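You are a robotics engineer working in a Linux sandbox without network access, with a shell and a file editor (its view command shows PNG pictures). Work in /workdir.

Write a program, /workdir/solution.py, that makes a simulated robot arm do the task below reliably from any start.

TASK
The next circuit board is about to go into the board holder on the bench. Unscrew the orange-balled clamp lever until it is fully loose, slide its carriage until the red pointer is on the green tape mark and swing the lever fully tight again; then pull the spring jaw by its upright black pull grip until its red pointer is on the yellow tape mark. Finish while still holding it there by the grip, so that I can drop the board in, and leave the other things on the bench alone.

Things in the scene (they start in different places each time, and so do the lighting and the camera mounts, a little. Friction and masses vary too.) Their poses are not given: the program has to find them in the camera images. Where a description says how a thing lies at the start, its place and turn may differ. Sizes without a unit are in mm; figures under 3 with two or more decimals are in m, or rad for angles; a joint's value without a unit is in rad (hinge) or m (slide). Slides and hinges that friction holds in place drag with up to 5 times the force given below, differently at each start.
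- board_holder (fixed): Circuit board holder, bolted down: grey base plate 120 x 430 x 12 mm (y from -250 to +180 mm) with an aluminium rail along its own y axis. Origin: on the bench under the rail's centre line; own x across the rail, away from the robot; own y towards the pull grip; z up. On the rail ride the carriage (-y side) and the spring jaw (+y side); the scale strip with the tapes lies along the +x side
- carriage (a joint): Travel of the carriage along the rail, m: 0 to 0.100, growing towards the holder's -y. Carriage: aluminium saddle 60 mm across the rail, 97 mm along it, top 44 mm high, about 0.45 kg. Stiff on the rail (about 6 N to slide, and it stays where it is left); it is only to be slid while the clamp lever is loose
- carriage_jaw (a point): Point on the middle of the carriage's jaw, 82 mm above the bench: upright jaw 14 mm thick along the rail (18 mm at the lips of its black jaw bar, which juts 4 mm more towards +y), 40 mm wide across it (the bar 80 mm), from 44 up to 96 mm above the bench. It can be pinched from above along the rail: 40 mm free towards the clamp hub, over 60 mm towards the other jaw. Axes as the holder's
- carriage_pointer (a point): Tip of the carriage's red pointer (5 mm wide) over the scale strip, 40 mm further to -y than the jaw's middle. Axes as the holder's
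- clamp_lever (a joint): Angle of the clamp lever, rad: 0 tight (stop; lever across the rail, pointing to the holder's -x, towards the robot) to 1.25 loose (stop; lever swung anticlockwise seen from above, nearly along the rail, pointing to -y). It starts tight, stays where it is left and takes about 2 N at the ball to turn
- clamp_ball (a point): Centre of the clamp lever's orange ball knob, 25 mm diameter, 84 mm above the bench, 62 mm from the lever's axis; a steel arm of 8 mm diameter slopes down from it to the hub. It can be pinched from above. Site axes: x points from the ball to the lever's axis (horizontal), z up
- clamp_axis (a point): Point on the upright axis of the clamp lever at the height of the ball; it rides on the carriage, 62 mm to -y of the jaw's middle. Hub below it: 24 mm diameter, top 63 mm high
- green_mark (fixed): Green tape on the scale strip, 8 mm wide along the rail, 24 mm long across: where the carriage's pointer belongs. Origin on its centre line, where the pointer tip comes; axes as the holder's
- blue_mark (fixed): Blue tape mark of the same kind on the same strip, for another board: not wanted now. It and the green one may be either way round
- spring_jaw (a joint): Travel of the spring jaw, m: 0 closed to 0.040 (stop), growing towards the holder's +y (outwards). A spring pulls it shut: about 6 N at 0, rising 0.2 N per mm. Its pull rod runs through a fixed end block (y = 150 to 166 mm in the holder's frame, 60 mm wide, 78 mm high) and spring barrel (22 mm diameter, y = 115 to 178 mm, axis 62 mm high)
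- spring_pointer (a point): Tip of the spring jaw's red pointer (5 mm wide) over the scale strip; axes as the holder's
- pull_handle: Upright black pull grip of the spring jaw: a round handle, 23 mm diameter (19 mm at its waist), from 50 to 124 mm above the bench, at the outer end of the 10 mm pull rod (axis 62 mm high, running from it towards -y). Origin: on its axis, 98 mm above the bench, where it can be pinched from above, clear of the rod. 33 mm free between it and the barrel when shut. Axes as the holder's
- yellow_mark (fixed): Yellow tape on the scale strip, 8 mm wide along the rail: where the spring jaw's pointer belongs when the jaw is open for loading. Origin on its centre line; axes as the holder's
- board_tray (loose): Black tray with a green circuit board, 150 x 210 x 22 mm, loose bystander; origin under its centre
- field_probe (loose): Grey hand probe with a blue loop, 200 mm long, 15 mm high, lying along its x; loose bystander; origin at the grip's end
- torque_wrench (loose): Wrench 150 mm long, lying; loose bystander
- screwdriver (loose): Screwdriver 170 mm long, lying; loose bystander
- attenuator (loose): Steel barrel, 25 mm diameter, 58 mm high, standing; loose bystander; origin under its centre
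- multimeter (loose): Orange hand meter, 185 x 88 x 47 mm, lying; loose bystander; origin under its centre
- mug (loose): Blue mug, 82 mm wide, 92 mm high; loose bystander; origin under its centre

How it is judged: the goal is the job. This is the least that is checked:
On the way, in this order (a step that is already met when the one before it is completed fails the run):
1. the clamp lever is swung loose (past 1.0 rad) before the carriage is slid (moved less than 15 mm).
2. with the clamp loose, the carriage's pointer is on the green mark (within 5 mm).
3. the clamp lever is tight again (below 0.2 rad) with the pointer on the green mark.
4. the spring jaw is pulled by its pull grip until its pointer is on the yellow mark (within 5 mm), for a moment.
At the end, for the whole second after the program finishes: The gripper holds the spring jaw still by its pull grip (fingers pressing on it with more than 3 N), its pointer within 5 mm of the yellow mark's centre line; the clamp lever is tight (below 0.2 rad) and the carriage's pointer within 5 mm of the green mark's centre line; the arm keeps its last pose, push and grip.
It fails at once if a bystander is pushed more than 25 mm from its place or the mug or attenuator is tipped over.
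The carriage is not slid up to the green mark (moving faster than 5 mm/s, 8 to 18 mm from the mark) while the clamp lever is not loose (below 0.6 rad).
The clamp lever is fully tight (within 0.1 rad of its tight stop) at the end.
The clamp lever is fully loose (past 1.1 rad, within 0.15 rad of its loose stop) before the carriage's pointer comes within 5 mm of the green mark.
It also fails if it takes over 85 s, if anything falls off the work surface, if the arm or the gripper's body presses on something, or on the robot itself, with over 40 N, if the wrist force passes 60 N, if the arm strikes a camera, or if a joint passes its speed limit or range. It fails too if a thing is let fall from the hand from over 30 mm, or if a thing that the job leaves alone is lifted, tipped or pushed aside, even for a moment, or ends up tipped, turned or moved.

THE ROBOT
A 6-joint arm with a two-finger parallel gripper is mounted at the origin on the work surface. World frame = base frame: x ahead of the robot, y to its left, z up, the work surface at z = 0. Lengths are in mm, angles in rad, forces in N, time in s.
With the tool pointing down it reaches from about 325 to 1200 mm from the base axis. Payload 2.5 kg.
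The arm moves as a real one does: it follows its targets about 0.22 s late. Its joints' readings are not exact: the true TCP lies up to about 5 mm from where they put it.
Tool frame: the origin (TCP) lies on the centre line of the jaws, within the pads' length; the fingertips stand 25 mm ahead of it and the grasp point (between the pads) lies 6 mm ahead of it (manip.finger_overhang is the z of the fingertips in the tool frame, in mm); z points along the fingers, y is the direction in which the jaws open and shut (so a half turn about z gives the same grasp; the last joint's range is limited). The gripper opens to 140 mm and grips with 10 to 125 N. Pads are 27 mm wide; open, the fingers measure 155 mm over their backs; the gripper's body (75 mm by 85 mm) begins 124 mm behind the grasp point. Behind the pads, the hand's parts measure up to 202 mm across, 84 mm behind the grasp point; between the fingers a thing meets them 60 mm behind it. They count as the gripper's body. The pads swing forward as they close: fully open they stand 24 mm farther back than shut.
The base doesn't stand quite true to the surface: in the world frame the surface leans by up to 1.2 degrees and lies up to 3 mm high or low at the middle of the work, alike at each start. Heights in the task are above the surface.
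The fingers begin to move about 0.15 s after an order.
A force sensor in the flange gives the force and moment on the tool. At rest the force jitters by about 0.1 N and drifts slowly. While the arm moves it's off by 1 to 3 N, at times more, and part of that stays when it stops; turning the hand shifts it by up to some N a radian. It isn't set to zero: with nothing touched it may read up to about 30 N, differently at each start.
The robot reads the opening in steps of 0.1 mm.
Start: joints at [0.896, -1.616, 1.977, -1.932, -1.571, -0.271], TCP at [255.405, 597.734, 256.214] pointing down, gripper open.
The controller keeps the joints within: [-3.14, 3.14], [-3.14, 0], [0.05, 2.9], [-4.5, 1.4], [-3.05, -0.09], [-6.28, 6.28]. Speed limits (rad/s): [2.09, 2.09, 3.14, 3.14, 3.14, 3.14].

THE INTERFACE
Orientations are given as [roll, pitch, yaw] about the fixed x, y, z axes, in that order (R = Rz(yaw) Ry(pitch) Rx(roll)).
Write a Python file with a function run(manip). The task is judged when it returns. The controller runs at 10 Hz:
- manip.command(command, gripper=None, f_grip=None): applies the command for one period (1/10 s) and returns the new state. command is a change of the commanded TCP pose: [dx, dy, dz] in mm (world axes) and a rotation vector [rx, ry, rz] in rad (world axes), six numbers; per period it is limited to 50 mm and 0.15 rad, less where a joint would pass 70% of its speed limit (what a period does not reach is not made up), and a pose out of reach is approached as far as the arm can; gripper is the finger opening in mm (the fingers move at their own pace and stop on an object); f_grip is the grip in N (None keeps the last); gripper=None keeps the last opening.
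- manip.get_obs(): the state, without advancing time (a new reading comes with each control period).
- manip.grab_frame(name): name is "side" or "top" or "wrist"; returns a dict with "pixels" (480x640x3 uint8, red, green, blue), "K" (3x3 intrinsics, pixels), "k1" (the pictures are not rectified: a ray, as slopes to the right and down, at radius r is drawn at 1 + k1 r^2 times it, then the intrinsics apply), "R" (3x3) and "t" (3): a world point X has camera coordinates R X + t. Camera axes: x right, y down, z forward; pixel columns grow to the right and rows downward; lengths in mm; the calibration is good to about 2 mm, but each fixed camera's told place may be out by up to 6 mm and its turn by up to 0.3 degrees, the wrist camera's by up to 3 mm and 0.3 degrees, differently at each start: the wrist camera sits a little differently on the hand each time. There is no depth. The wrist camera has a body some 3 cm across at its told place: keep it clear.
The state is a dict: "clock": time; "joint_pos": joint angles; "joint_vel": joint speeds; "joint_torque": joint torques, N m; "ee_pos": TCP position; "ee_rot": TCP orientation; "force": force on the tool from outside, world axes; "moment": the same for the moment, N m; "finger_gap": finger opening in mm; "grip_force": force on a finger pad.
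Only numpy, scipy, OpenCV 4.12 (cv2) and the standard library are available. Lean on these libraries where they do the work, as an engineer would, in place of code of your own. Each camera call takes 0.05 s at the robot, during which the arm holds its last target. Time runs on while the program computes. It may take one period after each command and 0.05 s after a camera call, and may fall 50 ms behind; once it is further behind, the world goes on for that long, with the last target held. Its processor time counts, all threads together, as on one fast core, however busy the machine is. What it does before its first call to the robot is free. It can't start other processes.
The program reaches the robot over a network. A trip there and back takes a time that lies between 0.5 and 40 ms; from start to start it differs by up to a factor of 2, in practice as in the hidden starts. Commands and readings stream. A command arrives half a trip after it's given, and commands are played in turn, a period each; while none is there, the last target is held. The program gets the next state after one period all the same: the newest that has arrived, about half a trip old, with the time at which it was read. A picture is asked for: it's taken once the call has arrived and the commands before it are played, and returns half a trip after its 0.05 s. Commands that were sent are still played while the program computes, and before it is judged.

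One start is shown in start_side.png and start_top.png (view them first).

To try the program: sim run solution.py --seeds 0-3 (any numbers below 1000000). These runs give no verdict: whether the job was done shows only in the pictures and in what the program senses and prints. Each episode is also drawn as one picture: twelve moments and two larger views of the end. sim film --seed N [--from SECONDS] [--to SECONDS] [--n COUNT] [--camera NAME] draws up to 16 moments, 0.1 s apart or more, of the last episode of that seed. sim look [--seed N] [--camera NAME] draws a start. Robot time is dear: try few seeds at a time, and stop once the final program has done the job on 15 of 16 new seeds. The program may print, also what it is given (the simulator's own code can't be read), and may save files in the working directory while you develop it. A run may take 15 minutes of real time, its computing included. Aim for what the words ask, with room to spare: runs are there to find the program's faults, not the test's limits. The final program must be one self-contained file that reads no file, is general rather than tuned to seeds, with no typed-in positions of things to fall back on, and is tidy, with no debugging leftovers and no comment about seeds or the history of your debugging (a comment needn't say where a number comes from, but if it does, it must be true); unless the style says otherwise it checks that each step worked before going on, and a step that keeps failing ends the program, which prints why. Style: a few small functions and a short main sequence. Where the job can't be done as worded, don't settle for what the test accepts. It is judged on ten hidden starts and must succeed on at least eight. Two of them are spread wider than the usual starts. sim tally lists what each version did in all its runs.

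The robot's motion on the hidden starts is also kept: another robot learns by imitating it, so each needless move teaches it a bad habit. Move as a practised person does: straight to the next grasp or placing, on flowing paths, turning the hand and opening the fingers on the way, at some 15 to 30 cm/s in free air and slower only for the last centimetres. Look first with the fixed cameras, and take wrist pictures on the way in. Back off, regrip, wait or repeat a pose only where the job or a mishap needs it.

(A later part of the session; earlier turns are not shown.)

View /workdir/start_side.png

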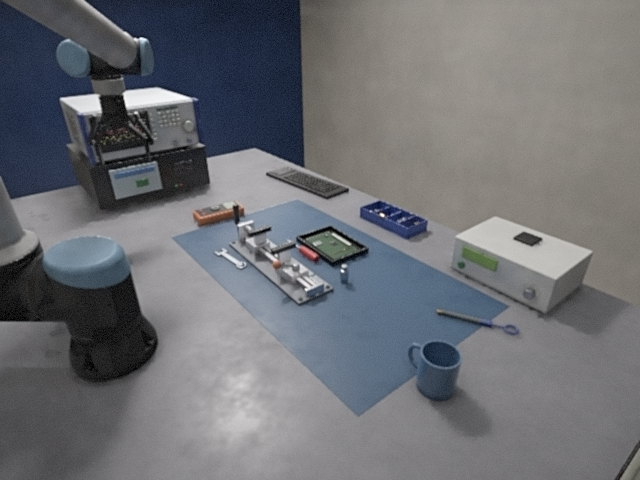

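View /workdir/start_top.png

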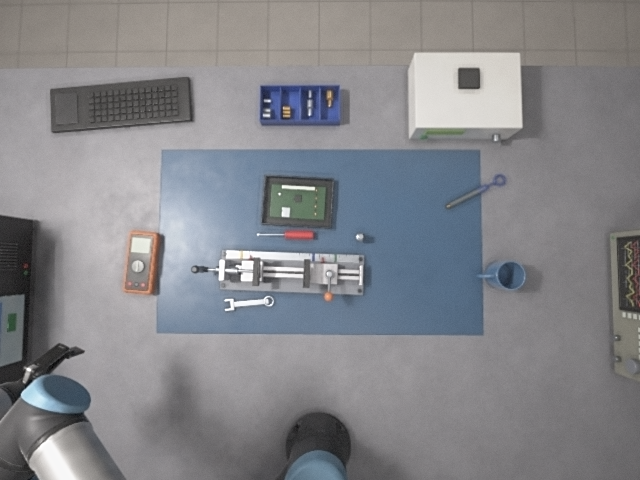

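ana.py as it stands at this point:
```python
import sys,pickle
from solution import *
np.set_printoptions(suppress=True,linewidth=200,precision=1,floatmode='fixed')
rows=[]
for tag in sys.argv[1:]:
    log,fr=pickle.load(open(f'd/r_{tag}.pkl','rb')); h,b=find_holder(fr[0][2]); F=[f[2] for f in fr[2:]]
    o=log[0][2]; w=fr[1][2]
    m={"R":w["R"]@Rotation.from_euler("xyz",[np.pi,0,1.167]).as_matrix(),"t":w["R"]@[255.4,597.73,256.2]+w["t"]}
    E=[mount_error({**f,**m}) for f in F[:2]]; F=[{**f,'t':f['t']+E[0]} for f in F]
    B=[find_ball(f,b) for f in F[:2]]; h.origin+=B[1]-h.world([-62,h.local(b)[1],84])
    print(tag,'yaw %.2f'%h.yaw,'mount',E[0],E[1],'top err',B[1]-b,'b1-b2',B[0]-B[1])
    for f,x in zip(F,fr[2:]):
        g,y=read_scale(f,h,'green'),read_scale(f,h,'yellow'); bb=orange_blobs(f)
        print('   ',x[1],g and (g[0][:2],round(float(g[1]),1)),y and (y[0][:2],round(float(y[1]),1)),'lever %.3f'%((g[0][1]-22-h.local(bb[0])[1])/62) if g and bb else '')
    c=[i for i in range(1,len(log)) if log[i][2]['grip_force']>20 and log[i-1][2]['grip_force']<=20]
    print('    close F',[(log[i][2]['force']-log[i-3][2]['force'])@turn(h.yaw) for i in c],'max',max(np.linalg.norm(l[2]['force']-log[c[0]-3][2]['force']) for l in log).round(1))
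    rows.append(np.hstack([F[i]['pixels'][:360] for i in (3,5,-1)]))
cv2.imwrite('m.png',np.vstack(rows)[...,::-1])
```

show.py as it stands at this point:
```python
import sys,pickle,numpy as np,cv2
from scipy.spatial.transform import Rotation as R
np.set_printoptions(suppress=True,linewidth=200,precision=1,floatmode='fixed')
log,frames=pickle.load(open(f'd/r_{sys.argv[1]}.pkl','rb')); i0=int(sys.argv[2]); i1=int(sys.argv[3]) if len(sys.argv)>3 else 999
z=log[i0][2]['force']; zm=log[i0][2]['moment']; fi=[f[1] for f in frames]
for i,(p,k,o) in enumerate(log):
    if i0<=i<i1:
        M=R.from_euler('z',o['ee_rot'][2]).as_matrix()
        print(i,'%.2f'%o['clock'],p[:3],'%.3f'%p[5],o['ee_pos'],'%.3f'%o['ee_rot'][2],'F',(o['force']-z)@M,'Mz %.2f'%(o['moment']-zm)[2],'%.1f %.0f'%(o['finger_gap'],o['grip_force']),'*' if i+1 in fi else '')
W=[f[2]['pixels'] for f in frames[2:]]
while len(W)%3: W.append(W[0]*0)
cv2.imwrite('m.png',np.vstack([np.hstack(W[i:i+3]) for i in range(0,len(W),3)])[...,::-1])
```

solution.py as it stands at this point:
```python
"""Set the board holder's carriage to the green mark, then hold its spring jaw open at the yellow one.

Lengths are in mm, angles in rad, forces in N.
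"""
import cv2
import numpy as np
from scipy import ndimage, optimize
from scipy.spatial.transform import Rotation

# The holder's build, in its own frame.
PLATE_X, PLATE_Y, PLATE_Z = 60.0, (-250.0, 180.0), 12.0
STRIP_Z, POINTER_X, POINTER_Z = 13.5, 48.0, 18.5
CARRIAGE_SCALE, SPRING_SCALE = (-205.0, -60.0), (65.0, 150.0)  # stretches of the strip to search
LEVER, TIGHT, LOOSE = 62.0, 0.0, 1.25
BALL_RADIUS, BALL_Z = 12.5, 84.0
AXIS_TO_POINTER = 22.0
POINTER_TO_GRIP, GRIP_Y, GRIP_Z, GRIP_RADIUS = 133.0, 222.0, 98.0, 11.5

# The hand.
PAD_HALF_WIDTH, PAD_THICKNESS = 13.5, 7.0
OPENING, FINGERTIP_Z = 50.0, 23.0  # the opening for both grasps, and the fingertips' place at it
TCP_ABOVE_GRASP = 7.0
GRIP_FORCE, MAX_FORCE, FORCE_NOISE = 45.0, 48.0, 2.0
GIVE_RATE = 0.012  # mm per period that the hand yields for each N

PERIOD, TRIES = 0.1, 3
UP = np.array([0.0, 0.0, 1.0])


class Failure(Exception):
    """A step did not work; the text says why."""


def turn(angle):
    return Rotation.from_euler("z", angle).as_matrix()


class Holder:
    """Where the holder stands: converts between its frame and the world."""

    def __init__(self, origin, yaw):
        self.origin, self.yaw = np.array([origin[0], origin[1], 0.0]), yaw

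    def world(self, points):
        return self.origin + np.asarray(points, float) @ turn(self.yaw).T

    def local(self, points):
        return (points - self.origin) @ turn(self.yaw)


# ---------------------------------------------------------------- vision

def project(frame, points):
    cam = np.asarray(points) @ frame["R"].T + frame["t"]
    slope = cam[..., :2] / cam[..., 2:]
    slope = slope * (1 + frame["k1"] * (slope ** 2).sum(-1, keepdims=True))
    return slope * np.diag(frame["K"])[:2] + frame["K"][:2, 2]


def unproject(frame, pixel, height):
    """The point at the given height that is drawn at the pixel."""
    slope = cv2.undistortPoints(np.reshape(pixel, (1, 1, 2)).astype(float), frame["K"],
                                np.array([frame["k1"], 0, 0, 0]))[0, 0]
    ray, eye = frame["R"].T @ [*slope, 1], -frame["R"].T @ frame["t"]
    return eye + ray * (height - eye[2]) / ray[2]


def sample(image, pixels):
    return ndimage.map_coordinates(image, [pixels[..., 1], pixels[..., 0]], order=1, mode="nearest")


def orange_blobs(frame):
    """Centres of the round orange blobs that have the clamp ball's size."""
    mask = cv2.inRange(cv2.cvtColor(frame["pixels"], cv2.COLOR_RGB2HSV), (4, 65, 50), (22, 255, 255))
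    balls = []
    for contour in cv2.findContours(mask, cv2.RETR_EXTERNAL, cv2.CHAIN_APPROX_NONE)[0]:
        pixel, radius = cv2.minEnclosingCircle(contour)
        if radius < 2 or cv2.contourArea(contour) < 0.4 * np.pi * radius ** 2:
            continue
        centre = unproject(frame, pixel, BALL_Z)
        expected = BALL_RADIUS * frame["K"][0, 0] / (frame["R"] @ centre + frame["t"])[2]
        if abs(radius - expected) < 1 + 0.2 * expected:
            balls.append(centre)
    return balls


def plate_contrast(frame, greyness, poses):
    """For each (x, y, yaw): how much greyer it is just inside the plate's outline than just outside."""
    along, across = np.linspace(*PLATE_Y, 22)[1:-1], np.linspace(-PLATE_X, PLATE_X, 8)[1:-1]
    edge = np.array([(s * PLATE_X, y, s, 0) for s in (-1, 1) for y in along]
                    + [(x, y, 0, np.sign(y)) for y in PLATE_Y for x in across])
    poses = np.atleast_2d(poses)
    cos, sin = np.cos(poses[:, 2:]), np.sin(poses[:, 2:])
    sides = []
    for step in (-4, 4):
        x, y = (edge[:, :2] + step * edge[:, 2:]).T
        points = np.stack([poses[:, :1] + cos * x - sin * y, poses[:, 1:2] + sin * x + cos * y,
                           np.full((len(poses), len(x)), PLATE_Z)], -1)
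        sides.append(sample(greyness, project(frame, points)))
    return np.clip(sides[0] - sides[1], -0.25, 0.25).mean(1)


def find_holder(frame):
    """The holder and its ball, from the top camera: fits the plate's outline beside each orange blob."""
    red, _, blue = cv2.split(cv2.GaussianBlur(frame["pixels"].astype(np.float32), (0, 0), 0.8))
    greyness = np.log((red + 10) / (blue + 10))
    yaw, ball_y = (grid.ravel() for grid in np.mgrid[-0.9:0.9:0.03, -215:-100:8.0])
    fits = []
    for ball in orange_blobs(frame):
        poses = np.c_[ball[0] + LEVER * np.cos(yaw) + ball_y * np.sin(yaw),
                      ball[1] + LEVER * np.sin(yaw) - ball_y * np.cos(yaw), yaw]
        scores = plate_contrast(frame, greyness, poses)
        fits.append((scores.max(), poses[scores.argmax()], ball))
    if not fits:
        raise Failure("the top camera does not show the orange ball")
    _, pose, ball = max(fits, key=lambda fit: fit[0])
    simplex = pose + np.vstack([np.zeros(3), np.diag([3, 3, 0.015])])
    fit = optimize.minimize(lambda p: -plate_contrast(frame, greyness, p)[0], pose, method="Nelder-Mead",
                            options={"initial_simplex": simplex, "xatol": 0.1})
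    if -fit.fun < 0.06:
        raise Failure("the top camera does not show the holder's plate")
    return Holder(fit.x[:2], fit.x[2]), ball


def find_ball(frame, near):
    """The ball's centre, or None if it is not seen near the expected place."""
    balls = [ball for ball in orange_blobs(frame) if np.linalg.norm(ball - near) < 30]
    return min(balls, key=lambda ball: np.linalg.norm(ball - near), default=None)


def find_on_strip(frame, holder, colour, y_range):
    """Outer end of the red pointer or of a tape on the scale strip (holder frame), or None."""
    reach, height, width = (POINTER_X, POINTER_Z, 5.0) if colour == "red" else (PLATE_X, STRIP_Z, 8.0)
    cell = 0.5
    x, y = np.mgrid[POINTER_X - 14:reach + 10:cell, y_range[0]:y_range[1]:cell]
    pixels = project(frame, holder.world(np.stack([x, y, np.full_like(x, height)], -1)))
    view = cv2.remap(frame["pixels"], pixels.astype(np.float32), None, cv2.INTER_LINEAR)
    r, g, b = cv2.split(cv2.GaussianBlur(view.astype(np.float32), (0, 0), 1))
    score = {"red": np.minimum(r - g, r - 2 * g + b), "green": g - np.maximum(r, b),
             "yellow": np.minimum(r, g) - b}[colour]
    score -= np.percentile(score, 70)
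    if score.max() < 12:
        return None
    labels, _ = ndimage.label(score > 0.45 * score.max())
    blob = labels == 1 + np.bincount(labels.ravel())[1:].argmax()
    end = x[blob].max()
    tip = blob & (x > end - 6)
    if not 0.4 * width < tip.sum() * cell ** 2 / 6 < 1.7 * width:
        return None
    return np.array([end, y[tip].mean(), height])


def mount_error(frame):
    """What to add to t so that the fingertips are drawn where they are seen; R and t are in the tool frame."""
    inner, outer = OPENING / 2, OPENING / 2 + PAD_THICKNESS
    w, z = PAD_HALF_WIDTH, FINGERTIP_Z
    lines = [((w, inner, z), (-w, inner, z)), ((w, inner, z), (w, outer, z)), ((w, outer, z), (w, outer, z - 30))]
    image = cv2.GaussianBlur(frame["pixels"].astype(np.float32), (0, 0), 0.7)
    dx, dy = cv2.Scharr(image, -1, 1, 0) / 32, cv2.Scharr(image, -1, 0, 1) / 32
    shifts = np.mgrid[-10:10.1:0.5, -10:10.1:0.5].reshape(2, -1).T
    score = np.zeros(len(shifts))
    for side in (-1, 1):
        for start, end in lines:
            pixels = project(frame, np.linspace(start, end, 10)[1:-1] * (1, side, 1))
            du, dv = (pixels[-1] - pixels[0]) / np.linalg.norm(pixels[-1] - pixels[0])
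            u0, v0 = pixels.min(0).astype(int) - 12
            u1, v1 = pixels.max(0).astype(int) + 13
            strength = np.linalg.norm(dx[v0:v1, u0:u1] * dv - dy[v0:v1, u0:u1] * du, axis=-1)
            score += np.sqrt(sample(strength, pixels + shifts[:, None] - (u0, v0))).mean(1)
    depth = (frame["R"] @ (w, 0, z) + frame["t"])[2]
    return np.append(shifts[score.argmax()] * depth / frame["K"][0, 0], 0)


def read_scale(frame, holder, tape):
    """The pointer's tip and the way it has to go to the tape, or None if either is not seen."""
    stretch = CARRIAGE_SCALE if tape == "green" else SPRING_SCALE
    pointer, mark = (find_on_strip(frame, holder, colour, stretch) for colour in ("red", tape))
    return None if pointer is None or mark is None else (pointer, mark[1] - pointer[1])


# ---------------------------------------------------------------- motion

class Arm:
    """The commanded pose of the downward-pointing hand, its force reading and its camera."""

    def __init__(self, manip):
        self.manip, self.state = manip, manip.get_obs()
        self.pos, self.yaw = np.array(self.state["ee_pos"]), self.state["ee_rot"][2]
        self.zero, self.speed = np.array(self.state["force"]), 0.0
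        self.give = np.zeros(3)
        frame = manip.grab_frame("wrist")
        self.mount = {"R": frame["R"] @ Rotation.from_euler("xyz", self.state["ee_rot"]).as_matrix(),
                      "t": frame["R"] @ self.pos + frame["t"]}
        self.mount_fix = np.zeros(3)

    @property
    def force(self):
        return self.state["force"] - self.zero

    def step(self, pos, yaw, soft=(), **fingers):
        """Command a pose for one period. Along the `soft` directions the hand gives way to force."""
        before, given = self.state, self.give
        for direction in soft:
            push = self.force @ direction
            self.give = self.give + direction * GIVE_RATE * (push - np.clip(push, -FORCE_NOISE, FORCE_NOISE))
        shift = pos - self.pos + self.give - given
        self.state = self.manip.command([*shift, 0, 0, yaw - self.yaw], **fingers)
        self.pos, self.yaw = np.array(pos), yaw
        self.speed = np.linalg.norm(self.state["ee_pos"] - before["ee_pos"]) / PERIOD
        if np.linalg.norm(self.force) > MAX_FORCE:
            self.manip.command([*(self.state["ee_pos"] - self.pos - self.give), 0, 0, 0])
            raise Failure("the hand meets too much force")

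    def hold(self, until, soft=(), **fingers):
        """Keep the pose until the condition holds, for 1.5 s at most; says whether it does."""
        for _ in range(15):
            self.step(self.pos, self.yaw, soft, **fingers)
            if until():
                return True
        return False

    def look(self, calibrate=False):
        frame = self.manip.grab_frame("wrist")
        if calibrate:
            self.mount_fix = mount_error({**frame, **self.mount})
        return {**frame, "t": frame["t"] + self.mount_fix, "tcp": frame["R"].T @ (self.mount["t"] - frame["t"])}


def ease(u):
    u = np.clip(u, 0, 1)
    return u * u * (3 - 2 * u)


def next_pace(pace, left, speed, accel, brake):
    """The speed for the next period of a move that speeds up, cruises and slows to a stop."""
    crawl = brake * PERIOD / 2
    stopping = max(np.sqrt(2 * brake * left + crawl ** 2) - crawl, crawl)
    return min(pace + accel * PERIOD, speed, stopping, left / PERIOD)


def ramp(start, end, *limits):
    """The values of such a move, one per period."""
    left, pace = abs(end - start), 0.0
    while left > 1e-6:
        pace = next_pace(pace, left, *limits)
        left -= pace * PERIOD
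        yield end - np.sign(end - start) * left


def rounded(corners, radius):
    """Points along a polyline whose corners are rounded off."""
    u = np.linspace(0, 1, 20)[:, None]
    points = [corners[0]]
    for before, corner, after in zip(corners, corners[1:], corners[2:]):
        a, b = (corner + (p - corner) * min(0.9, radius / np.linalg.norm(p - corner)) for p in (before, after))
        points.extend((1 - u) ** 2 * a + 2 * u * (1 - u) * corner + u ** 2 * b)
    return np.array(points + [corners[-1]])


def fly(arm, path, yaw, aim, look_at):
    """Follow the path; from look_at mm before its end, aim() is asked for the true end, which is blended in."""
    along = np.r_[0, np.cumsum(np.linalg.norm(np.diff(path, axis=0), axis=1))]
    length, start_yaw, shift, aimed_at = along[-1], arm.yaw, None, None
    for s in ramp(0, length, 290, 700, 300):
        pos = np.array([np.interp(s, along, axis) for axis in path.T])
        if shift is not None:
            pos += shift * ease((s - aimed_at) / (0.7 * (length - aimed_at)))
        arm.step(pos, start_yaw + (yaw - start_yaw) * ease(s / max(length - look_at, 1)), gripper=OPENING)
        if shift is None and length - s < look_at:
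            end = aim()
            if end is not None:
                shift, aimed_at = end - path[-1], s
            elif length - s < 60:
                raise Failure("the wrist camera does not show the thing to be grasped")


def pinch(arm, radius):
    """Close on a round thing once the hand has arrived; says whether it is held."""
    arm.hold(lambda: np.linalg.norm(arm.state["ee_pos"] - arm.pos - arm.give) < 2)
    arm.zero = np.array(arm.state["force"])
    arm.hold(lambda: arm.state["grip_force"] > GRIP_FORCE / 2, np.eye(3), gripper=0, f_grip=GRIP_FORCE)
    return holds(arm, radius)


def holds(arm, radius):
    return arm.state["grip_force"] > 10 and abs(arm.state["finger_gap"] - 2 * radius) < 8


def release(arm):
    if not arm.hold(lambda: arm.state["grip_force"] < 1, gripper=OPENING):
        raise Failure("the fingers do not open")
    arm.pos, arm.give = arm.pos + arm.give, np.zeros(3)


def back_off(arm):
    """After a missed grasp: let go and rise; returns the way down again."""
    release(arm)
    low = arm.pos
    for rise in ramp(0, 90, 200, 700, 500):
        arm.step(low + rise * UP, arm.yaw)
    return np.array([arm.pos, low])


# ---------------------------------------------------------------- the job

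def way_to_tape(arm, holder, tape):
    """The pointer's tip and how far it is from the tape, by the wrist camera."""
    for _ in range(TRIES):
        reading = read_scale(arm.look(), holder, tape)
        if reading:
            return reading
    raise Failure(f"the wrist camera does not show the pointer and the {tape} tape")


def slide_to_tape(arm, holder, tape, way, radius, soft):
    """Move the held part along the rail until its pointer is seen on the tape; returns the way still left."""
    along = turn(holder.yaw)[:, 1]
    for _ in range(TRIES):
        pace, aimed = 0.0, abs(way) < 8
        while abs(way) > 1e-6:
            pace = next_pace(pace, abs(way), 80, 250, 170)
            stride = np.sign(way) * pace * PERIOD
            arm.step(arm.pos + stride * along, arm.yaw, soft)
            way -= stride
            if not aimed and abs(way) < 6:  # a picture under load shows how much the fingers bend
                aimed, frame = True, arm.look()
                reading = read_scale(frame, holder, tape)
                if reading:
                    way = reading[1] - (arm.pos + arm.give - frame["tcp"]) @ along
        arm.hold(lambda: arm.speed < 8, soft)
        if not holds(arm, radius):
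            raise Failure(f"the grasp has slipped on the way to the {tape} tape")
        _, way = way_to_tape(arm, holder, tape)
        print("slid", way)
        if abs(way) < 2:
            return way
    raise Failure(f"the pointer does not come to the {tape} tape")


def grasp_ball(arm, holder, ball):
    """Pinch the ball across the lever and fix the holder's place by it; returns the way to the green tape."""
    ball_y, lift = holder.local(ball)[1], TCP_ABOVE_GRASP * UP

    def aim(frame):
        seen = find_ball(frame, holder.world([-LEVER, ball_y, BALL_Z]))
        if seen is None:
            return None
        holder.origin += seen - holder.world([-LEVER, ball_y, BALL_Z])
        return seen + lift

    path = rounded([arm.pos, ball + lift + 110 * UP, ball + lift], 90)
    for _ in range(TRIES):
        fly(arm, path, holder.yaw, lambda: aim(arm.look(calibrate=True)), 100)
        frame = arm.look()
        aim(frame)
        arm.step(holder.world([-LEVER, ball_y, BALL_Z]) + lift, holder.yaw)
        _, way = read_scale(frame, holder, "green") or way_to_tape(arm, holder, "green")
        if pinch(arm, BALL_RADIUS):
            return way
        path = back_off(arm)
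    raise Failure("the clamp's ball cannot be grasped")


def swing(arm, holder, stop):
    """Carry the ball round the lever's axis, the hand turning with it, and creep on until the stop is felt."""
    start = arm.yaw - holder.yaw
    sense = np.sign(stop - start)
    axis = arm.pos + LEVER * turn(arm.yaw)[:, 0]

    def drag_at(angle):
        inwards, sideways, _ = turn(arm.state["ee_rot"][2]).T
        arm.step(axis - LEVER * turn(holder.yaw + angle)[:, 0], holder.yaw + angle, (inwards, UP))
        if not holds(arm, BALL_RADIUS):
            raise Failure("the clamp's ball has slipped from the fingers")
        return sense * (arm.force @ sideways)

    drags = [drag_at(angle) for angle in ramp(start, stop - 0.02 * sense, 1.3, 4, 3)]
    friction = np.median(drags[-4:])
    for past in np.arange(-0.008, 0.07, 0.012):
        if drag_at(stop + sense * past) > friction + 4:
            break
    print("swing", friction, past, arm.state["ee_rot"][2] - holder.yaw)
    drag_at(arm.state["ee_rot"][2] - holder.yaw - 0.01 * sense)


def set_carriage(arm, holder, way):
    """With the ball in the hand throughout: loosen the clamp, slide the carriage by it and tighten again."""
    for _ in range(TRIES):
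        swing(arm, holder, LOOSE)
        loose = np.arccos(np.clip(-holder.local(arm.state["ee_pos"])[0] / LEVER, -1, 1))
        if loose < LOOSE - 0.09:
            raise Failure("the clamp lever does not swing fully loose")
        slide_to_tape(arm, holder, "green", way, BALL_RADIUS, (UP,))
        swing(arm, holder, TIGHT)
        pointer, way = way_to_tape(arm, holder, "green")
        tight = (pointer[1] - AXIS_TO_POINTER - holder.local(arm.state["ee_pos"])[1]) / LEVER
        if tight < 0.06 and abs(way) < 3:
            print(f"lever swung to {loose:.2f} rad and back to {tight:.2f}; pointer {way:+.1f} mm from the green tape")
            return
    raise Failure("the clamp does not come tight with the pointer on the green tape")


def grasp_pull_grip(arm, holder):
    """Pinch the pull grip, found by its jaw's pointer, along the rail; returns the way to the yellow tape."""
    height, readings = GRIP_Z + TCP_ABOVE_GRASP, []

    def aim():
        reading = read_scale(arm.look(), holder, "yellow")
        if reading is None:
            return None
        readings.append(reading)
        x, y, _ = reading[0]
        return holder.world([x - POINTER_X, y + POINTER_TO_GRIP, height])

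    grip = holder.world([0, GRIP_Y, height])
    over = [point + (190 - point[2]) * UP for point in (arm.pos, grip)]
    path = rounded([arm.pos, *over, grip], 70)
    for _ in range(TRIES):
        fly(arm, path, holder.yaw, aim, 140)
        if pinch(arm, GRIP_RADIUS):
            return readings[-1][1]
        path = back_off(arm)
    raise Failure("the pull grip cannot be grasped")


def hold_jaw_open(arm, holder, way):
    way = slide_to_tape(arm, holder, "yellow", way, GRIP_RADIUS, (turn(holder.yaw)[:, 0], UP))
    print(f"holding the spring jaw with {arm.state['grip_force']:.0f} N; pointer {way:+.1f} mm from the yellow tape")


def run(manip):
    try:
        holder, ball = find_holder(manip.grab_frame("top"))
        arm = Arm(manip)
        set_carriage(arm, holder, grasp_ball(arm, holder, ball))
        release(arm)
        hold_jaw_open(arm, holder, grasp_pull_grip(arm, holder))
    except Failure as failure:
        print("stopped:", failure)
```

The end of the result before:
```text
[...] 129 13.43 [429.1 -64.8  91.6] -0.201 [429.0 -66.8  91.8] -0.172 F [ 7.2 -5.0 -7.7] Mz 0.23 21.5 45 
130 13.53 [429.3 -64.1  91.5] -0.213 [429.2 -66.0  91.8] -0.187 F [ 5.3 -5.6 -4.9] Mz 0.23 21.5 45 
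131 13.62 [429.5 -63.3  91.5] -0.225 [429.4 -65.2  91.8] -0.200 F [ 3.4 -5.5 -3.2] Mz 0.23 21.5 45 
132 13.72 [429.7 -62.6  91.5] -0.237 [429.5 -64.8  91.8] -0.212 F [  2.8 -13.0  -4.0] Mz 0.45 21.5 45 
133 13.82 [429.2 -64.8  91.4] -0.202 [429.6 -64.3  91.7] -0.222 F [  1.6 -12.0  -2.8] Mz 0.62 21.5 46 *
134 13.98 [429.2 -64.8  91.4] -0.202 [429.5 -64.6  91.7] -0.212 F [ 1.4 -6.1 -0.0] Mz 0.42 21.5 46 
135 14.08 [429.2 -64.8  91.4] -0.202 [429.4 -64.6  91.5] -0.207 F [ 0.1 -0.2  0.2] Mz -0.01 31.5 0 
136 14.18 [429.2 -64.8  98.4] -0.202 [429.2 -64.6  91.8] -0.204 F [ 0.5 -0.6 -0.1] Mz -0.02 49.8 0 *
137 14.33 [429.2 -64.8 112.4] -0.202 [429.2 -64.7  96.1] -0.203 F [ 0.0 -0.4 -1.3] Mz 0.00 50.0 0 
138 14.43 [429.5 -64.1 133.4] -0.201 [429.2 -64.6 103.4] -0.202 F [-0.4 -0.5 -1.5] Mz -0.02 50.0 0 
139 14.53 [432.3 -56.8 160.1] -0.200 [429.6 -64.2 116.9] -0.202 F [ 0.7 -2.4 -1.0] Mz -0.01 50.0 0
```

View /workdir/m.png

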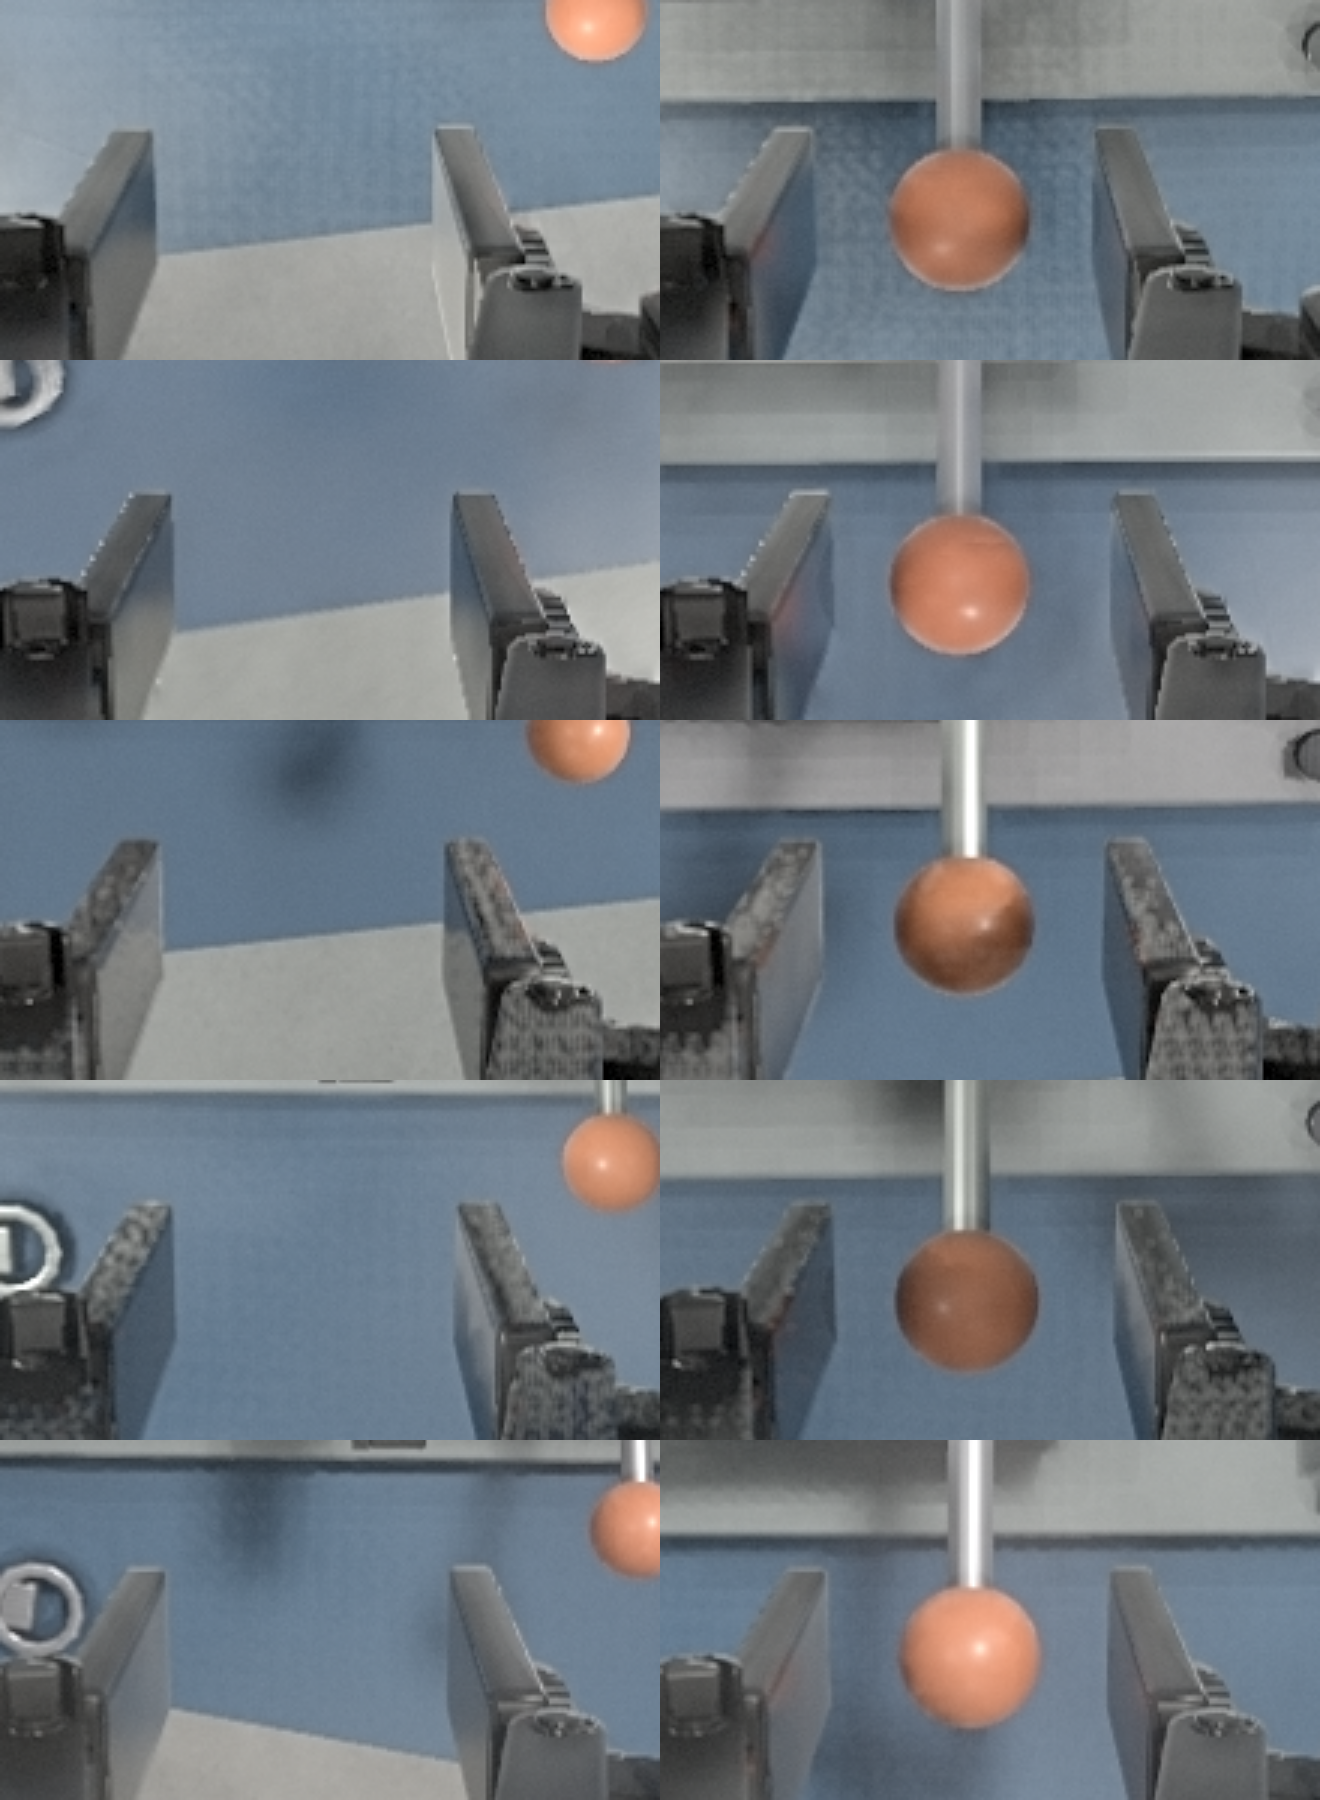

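```bash
cd /workdir; python3 - <<'E'
s=open('arm.py').read()
def rep(a,b):
    global s
    assert a in s,a
    s=s.replace(a,b)
a=s.index("def swing");b=s.index("def set_carriage")
s=s[:a]+'''def swing(arm, holder, stop):
    """Turn the lever by its ball, creeping on at the end until the stop is felt.

    The hand turns with the lever and yields to any force, so that the carriage is not dragged along.
    """
    start = arm.yaw - holder.yaw
    sense, along = np.sign(stop - start), turn(holder.yaw)[:, 1]
    axis = arm.pos + LEVER * turn(arm.yaw)[:, 0] + along * (arm.force @ along) / GRASP_STIFFNESS

    def turn_to(angle):
        """One period's move; returns how hard the lever resists, as a force at the ball."""
        yaw = holder.yaw + angle
        radius = LEVER * (1 + (yaw - arm.yaw) ** 2)  # the lagging arm cuts the curve by about this much
        arm.step(axis - radius * turn(yaw)[:, 0], yaw, np.eye(3))
        if not holds(arm, BALL_RADIUS):
            raise Failure("the clamp's ball has slipped from the fingers")
        sideways = turn(arm.state["ee_rot"][2])[:, 1]
        return sense * (arm.force @ sideways - 1000 * arm.state["moment"][2] / LEVER)

    drags = [turn_to(angle) for angle in ramp(start, stop - 0.01 * sense, 1.2, 4, 2.5)]
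    friction = np.median(drags[-4:])
    for past in np.arange(0, 0.085, 0.01):
        if turn_to(stop + sense * past) > friction + 4:
            break
    print("swing", friction, past, arm.state["ee_rot"][2] - holder.yaw)
    turn_to(arm.state["ee_rot"][2] - holder.yaw - 0.01 * sense)


'''+s[b:]
rep('''way = reading[1] - (arm.pos + arm.give - frame["tcp"]) @ along''','''still_to_come = arm.pos + arm.give + arm.force / ARM_STIFFNESS - frame["tcp"]
                    way = reading[1] - still_to_come @ along''')
rep("arm.speed < 8","arm.speed < 6")
open('arm.py','w').write(s)
s=open('vis.py').read()
rep("GIVE_RATE = 0.012  # mm per period that the hand yields for each N","GIVE_RATE = 0.014  # mm per period that the hand yields for each N\nARM_STIFFNESS, GRASP_STIFFNESS = 25.0, 10.0  # N/mm, roughly: of the arm alone, and with the fingers")
rep('''    lines = [((w, inner, z), (-w, inner, z)), ((w, inner, z), (w, outer, z)), ((w, outer, z), (w, outer, z - 30))]''','''    outline = [(-w, inner, z - 20), (-w, inner, z), (w, inner, z), (w, outer, z), (w, outer, z - 30)]''')
rep("for start, end in lines:","for start, end in zip(outline, outline[1:]):")
rep("np.mgrid[-10:10.1:0.5, -10:10.1:0.5]","np.mgrid[-9:9.1:0.5, -8:8.1:0.5]")
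rep("score += np.sqrt(sample(strength, pixels + shifts[:, None] - (u0, v0))).mean(1)","score += np.tanh(sample(strength, pixels + shifts[:, None] - (u0, v0)) / 15).mean(1)")
open('vis.py','w').write(s)
E
cat vis.py arm.py > solution.py; cat solution.py rec.py > p2.py
cat > mt.py <<'E'
import sys,pickle,glob
from solution import *
np.set_printoptions(suppress=True,linewidth=200,precision=1,floatmode='fixed')
for p in glob.glob('d/r_*'):
    log,fr=pickle.load(open(p,'rb'));w=fr[1][2]
    m={"R":w["R"]@Rotation.from_euler("xyz",[np.pi,0,1.167]).as_matrix(),"t":w["R"]@[255.4,597.73,256.2]+w["t"]}
    print(p,*[mount_error({**f[2],**m})[:2] for f in fr[2:] if log[f[1]-1][2]['finger_gap']>49])
E
python3 mt.py;  sim run p2.py --seeds 10-11 | tee o.txt; python3 ana.py $(grep -o 'tag [0-9]*' o.txt | cut -d' ' -f2); python3 show.py 167 34 100
```

```text
d/r_2590.pkl [-0.8 -0.5] [-0.5  0.0] [-0.8 -1.1] [-0.8 -1.1]
d/r_3687.pkl [0.3 0.3] [0.3 1.6] [0.3 1.6] [0.3 0.3]
d/r_250.pkl [-2.4  1.6] [-2.4  1.6] [-2.4  1.3]
d/r_167.pkl [0.8 2.1] [0.8 1.1] [0.8 1.1] [0.8 2.1]
d/r_581.pkl [1.3 0.5] [1.3 0.5] [1.3 0.8] [1.3 0.0]
d/r_4346.pkl [-2.4  1.3] [-2.4  1.1] [-2.4  1.1] [-2.4  1.1]
seed 10: ran (16.54 s)
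  peaks (forces smoothed over 0.04 s; joint_speed as a share of its limit): {'wrist_N': 20.05, 'joint_speed': 0.41}
  printed:
    swing 0.7418556078496024 0.03 1.2579336221546038
    slid -1.5434982349243285
    swing 0.2465255782588991 0.04 -0.01873131874988143
    lever swung to 1.25 rad and back to 0.01; pointer -1.6 mm from the green tape
    slid 1.1295049144521414
    holding the spring jaw with 46 N; pointer +1.1 mm from the yellow tape
    tag 4346
seed 11: ran (16.14 s)
  peaks (forces smoothed over 0.04 s; joint_speed as a share of its limit): {'wrist_N': 21.8, 'joint_speed': 0.41}
  printed:
    swing 5.83442624353427 0.04 1.268651435679015
    slid -0.19015194954128845
    swing 11.787912961096914 0.04 -0.01866688806173769
    lever swung to 1.25 rad and back to 0.01; pointer -0.6 mm from the green tape
    slid 0.24290524290523763
    holding the spring jaw with 47 N; pointer +0.2 mm from the yellow tape
    tag 167
seed 10 drawn, picture: /workdir/pics/film_14_10.png
seed 11 drawn, picture: /workdir/pics/film_14_11.png
2 run
4346 yaw -0.13 mount [-2.4  1.3  0.0] [-2.4  1.1  0.0] top err [ 0.1 -7.6  0.0] b1-b2 [0.1 0.9 0.0]
    31 (array([  48.5, -130.7]), -26.8) None lever 0.012
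    39 (array([  47.5, -131.1]), -26.6) None lever 0.021
    68 (array([  46.5, -144.6]), -13.7) None lever 0.965
    73 (array([  46.0, -156.8]), -1.5) None lever 0.975
    93 (array([  47.0, -156.2]), -1.6) None lever -0.033
    96 (array([  47.0, -156.2]), -1.8) None lever 0.025
    111 (array([  51.5, -155.9]), -0.9) (array([50.0, 93.4]), 30.3) 
    130 None (array([ 51.5, 109.2]), 15.1) 
    135 None (array([ 51.0, 123.2]), 1.1) 
    146 None (array([ 51.0, 123.7]), 0.6) 
    close F [array([-4.3,  3.9, 10.8]), array([-4.7, -6.1,  8.1])] max 21.2
167 yaw -0.19 mount [0.8 2.1 0.0] [0.8 1.1 0.0] top err [ 8.0 -2.9  0.0] b1-b2 [ 0.5 -2.6  0.0]
    26 None None 
    34 (array([  48.0, -129.5]), 41.1) None lever 0.011
    65 (array([  48.0, -108.7]), 21.6) None lever 0.947
    72 (array([ 47.5, -87.3]), -0.3) None lever 0.956
    92 (array([ 48.0, -86.9]), -0.6) None 
    95 (array([ 48.5, -87.2]), -0.7) None lever 0.011
    107 None (array([50.0, 94.0]), 21.8) 
    126 None (array([ 51.0, 102.1]), 11.9) 
    131 None (array([ 51.0, 113.2]), 0.2) 
    142 None (array([ 51.0, 113.3]), 0.2) 
    close F [array([-6.8,  4.1, 13.6]), array([-4.0, -6.8,  7.7])] max 21.8
34 3.72 [ 421.3 -106.2   91.0] -0.185 [ 421.7 -108.5   93.6] -0.185 F [0.0 0.0 0.0] Mz 0.00 50.0 0 
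35 3.82 [ 421.3 -106.2   91.0] -0.185 [ 421.6 -107.7   92.1] -0.185 F [ 0.8  0.1 -0.1] Mz 0.00 50.0 0 
36 3.92 [ 421.3 -106.2   91.0] -0.185 [ 421.4 -106.9   91.4] -0.185 F [0.6 0.2 0.5] Mz -0.01 50.0 0 
37 4.02 [ 421.3 -106.2   91.0] -0.185 [ 421.4 -106.5   91.2] -0.185 F [0.6 0.0 0.6] Mz -0.01 40.1 0 
38 4.12 [ 421.3 -106.2   91.0] -0.185 [ 421.5 -106.2   91.2] -0.185 F [-6.0  4.3 13.5] Mz -0.01 21.7 46 
39 4.22 [ 420.8 -108.1   91.2] -0.145 [ 421.4 -106.3   91.2] -0.183 F [-4.5  4.8 11.2] Mz -0.06 21.5 46 
40 4.32 [ 420.0 -113.0   91.3] -0.065 [ 421.3 -107.0   91.3] -0.165 F [-2.3  5.3  8.1] Mz -0.18 21.5 46 
41 4.42 [ 419.5 -120.5   91.4] 0.055 [ 420.8 -109.7   91.3] -0.118 F [0.4 5.7 5.3] Mz -0.22 21.5 46 
42 4.52 [ 420.3 -127.9   91.4] 0.175 [ 420.3 -114.4   91.3] -0.040 F [1.1 5.7 2.5] Mz -0.22 21.5 45 
43 4.62 [ 422.1 -135.2   91.4] 0.295 [ 420.3 -120.5   91.3] 0.061 F [-0.3  5.3  1.2] Mz -0.21 21.5 45 
44 4.72 [ 424.7 -142.2   91.4] 0.415 [ 421.1 -127.2   91.3] 0.172 F [-0.7  5.0  2.8] Mz -0.20 21.5 45 
45 4.82 [ 428.1 -148.9   91.4] 0.535 [ 422.6 -134.2   91.3] 0.288 F [-2.2  5.2  3.7] Mz -0.17 21.5 46 
46 4.92 [ 432.3 -155.1   91.5] 0.655 [ 425.0 -141.1   91.3] 0.406 F [-3.1  5.4  4.1] Mz -0.13 21.5 46 
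47 5.02 [ 437.2 -160.8   91.5] 0.775 [ 428.3 -147.7   91.3] 0.526 F [-4.5  3.7  5.2] Mz -0.11 21.5 46 
48 5.12 [ 442.2 -165.2   91.5] 0.881 [ 432.3 -153.8   91.3] 0.645 F [-3.9  7.2  6.7] Mz -0.07 21.5 46 
49 5.22 [ 446.4 -168.0   91.6] 0.963 [ 436.8 -159.2   91.4] 0.758 F [-2.6  6.6  4.6] Mz -0.03 21.5 46 
50 5.32 [ 449.3 -169.7   91.6] 1.019 [ 441.2 -163.4   91.4] 0.857 F [-2.7  7.3  5.7] Mz -0.02 21.5 46 
51 5.42 [ 451.0 -170.6   91.7] 1.051 [ 445.0 -166.4   91.5] 0.936 F [-1.3  6.5  6.4] Mz -0.01 21.5 46 
52 5.52 [ 451.2 -170.7   91.8] 1.055 [ 447.8 -168.4   91.5] 0.993 F [0.2 6.0 6.1] Mz -0.01 21.5 46 
53 5.62 [ 451.7 -170.9   91.8] 1.065 [ 449.5 -169.5   91.6] 1.026 F [-0.1  6.2  6.6] Mz -0.03 21.5 46 
54 5.72 [ 452.2 -171.2   91.9] 1.075 [ 450.5 -170.1   91.7] 1.046 F [-0.7  5.6  5.8] Mz -0.05 21.5 46 
55 5.82 [ 452.7 -171.5   91.9] 1.085 [ 451.2 -170.5   91.7] 1.061 F [-0.4  4.9  5.2] Mz -0.07 21.5 46 
56 5.92 [ 453.2 -171.8   92.0] 1.095 [ 451.7 -170.8   91.7] 1.073 F [0.3 6.8 5.8] Mz -0.12 21.5 46 
57 6.02 [ 453.6 -172.1   92.0] 1.105 [ 452.0 -171.0   91.6] 1.083 F [ 0.0 12.7 10.6] Mz -0.30 21.5 46 
58 6.12 [ 451.8 -171.2   92.2] 1.073 [ 452.1 -171.1   91.5] 1.091 F [ 0.3 16.3 13.7] Mz -0.42 21.5 46 
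59 6.22 [ 452.2 -168.7   92.3] 1.073 [ 451.9 -170.8   91.6] 1.087 F [-1.2 10.1  8.0] Mz -0.32 21.5 46 
60 6.32 [ 453.1 -163.8   92.4] 1.073 [ 451.9 -170.2   91.9] 1.080 F [-13.6   1.6  -2.2] Mz -0.18 21.5 45 
61 6.42 [ 454.5 -156.4   92.4] 1.073 [ 452.2 -167.7   92.1] 1.076 F [-13.9  -2.8  -8.3] Mz -0.11 21.5 45 
62 6.52 [ 456.0 -148.5   92.3] 1.073 [ 453.1 -162.9   92.2] 1.074 F [-13.8  -3.9  -9.1] Mz -0.08 21.5 45 
63 6.62 [ 457.3 -141.6   92.2] 1.073 [ 454.3 -156.5   92.2] 1.073 F [-13.1  -3.6  -8.3] Mz -0.07 21.5 45 
64 6.72 [ 458.3 -136.4   92.1] 1.073 [ 455.6 -149.8   92.2] 1.073 F [-13.0  -4.7  -8.0] Mz -0.07 21.5 45 *
65 6.87 [ 459.1 -131.9   92.1] 1.073 [ 457.2 -141.6   92.2] 1.073 F [-13.1  -3.7  -5.2] Mz -0.09 21.5 45 
66 6.97 [ 459.6 -129.0   92.0] 1.073 [ 458.1 -137.3   92.2] 1.073 F [-13.3  -4.6  -3.5] Mz -0.07 21.5 45 
67 7.07 [ 459.8 -128.0   92.0] 1.073 [ 458.8 -133.7   92.2] 1.073 F [-13.3  -2.9  -2.5] Mz -0.08 21.5 45 
68 7.17 [ 459.8 -128.0   92.0] 1.073 [ 459.2 -131.2   92.2] 1.073 F [-13.6  -2.5  -1.7] Mz -0.07 21.5 45 
69 7.27 [ 459.8 -128.0   92.0] 1.073 [ 459.5 -129.9   92.2] 1.073 F [-13.1  -2.8  -1.6] Mz -0.07 21.5 45 
70 7.37 [ 459.8 -128.0   92.0] 1.073 [ 459.6 -129.3   92.2] 1.073 F [-13.4  -2.8  -1.5] Mz -0.07 21.5 45 
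71 7.47 [ 459.8 -128.0   92.0] 1.073 [ 459.7 -129.0   92.2] 1.073 F [-13.8  -2.8  -1.0] Mz -0.07 21.5 45 *
72 7.62 [ 457.3 -128.4   92.0] 1.033 [ 459.6 -129.0   92.2] 1.071 F [-12.7  -4.5  -2.3] Mz -0.04 21.5 45 
73 7.72 [ 453.0 -126.1   92.0] 0.953 [ 458.8 -128.8   92.3] 1.053 F [-5.8 -9.5 -7.5] Mz 0.13 21.5 45 
74 7.82 [ 446.9 -121.9   91.9] 0.833 [ 456.3 -127.5   92.1] 1.007 F [ -0.4 -10.2  -7.2] Mz 0.13 21.5 45 
75 7.92 [ 441.7 -116.5   91.8] 0.713 [ 452.3 -124.9   92.1] 0.928 F [  2.8  -9.6 -10.5] Mz 0.11 21.5 45 
76 8.02 [ 437.2 -110.6   91.7] 0.593 [ 447.5 -120.9   92.0] 0.828 F [  5.6  -9.5 -10.3] Mz 0.09 21.5 45 
77 8.12 [ 433.4 -104.1   91.6] 0.473 [ 442.8 -116.0   91.9] 0.716 F [  6.4 -10.6 -10.4] Mz 0.09 21.5 45 
78 8.22 [430.5 -97.2  91.5] 0.353 [ 438.5 -110.4   91.9] 0.600 F [  6.5 -10.0  -9.1] Mz 0.10 21.5 45 
79 8.32 [428.5 -90.0  91.4] 0.233 [ 434.9 -104.2   91.8] 0.482 F [  6.2 -10.3  -9.2] Mz 0.11 21.5 45 
80 8.42 [427.3 -82.7  91.3] 0.113 [432.0 -97.6  91.8] 0.362 F [ 4.9 -9.3 -8.0] Mz 0.12 21.5 45 
81 8.52 [427.1 -75.9  91.2] 0.005 [429.9 -90.7  91.7] 0.243 F [ 4.7 -9.5 -7.2] Mz 0.14 21.5 45 
82 8.62 [427.7 -70.8  91.1] -0.078 [428.7 -83.9  91.6] 0.130 F [ 2.9 -8.6 -2.2] Mz 0.14 21.5 45 
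83 8.72 [428.3 -67.3  91.1] -0.136 [428.3 -77.9  91.6] 0.029 F [ 1.5 -7.0 -0.9] Mz 0.15 21.5 45 
84 8.82 [428.7 -65.4  91.1] -0.170 [428.4 -73.0  91.6] -0.052 F [ 1.1 -7.5  2.1] Mz 0.16 21.5 46 
85 8.92 [428.9 -65.1  91.1] -0.175 [428.7 -69.5  91.6] -0.110 F [ 0.8 -7.5  3.1] Mz 0.16 21.5 46 
86 9.02 [429.0 -64.6  91.1] -0.185 [429.0 -67.4  91.6] -0.145 F [ 0.6 -7.5  3.0] Mz 0.18 21.5 46 
87 9.12 [429.1 -64.0  91.2] -0.195 [429.1 -66.2  91.6] -0.166 F [ 0.6 -7.1  3.4] Mz 0.19 21.5 46 
88 9.22 [429.2 -63.5  91.2] -0.205 [429.3 -65.4  91.6] -0.181 F [ 1.3 -6.4  3.9] Mz 0.20 21.5 46 
89 9.32 [429.3 -63.0  91.2] -0.215 [429.4 -64.7  91.6] -0.193 F [ 0.9 -5.4  3.5] Mz 0.21 21.5 46 
90 9.42 [429.5 -62.4  91.2] -0.225 [429.5 -64.3  91.6] -0.204 F [  1.2 -10.6   1.9] Mz 0.37 21.5 46 
91 9.52 [429.0 -64.4  91.2] -0.194 [429.6 -64.0  91.7] -0.212 F [  1.5 -12.1   0.4] Mz 0.52 21.7 46 *
92 9.68 [429.0 -64.4  91.2] -0.194 [429.5 -64.4  91.6] -0.203 F [ 1.8 -5.4  2.2] Mz 0.33 21.5 46 
93 9.78 [429.0 -64.4  91.2] -0.194 [429.3 -64.3  91.4] -0.198 F [0.0 0.0 0.5] Mz -0.00 31.5 0 
94 9.88 [429.0 -64.4  98.2] -0.194 [429.0 -64.3  91.5] -0.196 F [ 0.2 -0.1  0.3] Mz -0.01 49.8 0 *
95 10.03 [429.0 -64.4 112.2] -0.194 [429.0 -64.3  95.8] -0.194 F [-0.2  0.0 -0.6] Mz 0.01 50.0 0 
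96 10.12 [429.3 -63.8 133.2] -0.193 [429.0 -64.3 103.2] -0.194 F [ 0.5  0.4 -0.4] Mz -0.00 50.0 0 
97 10.22 [432.1 -56.6 159.9] -0.193 [429.4 -63.8 116.7] -0.194 F [ 0.8 -0.9 -2.0] Mz -0.01 50.0 0 
98 10.32 [439.2 -38.2 180.6] -0.192 [431.3 -60.6 136.0] -0.194 F [ 0.3 -1.7 -0.9] Mz -0.01 50.0 0 
99 10.43 [449.2 -12.5 189.2] -0.191 [435.7 -50.9 156.7] -0.193 F [ 0.1 -1.2  1.3] Mz -0.00 50.0 0
```

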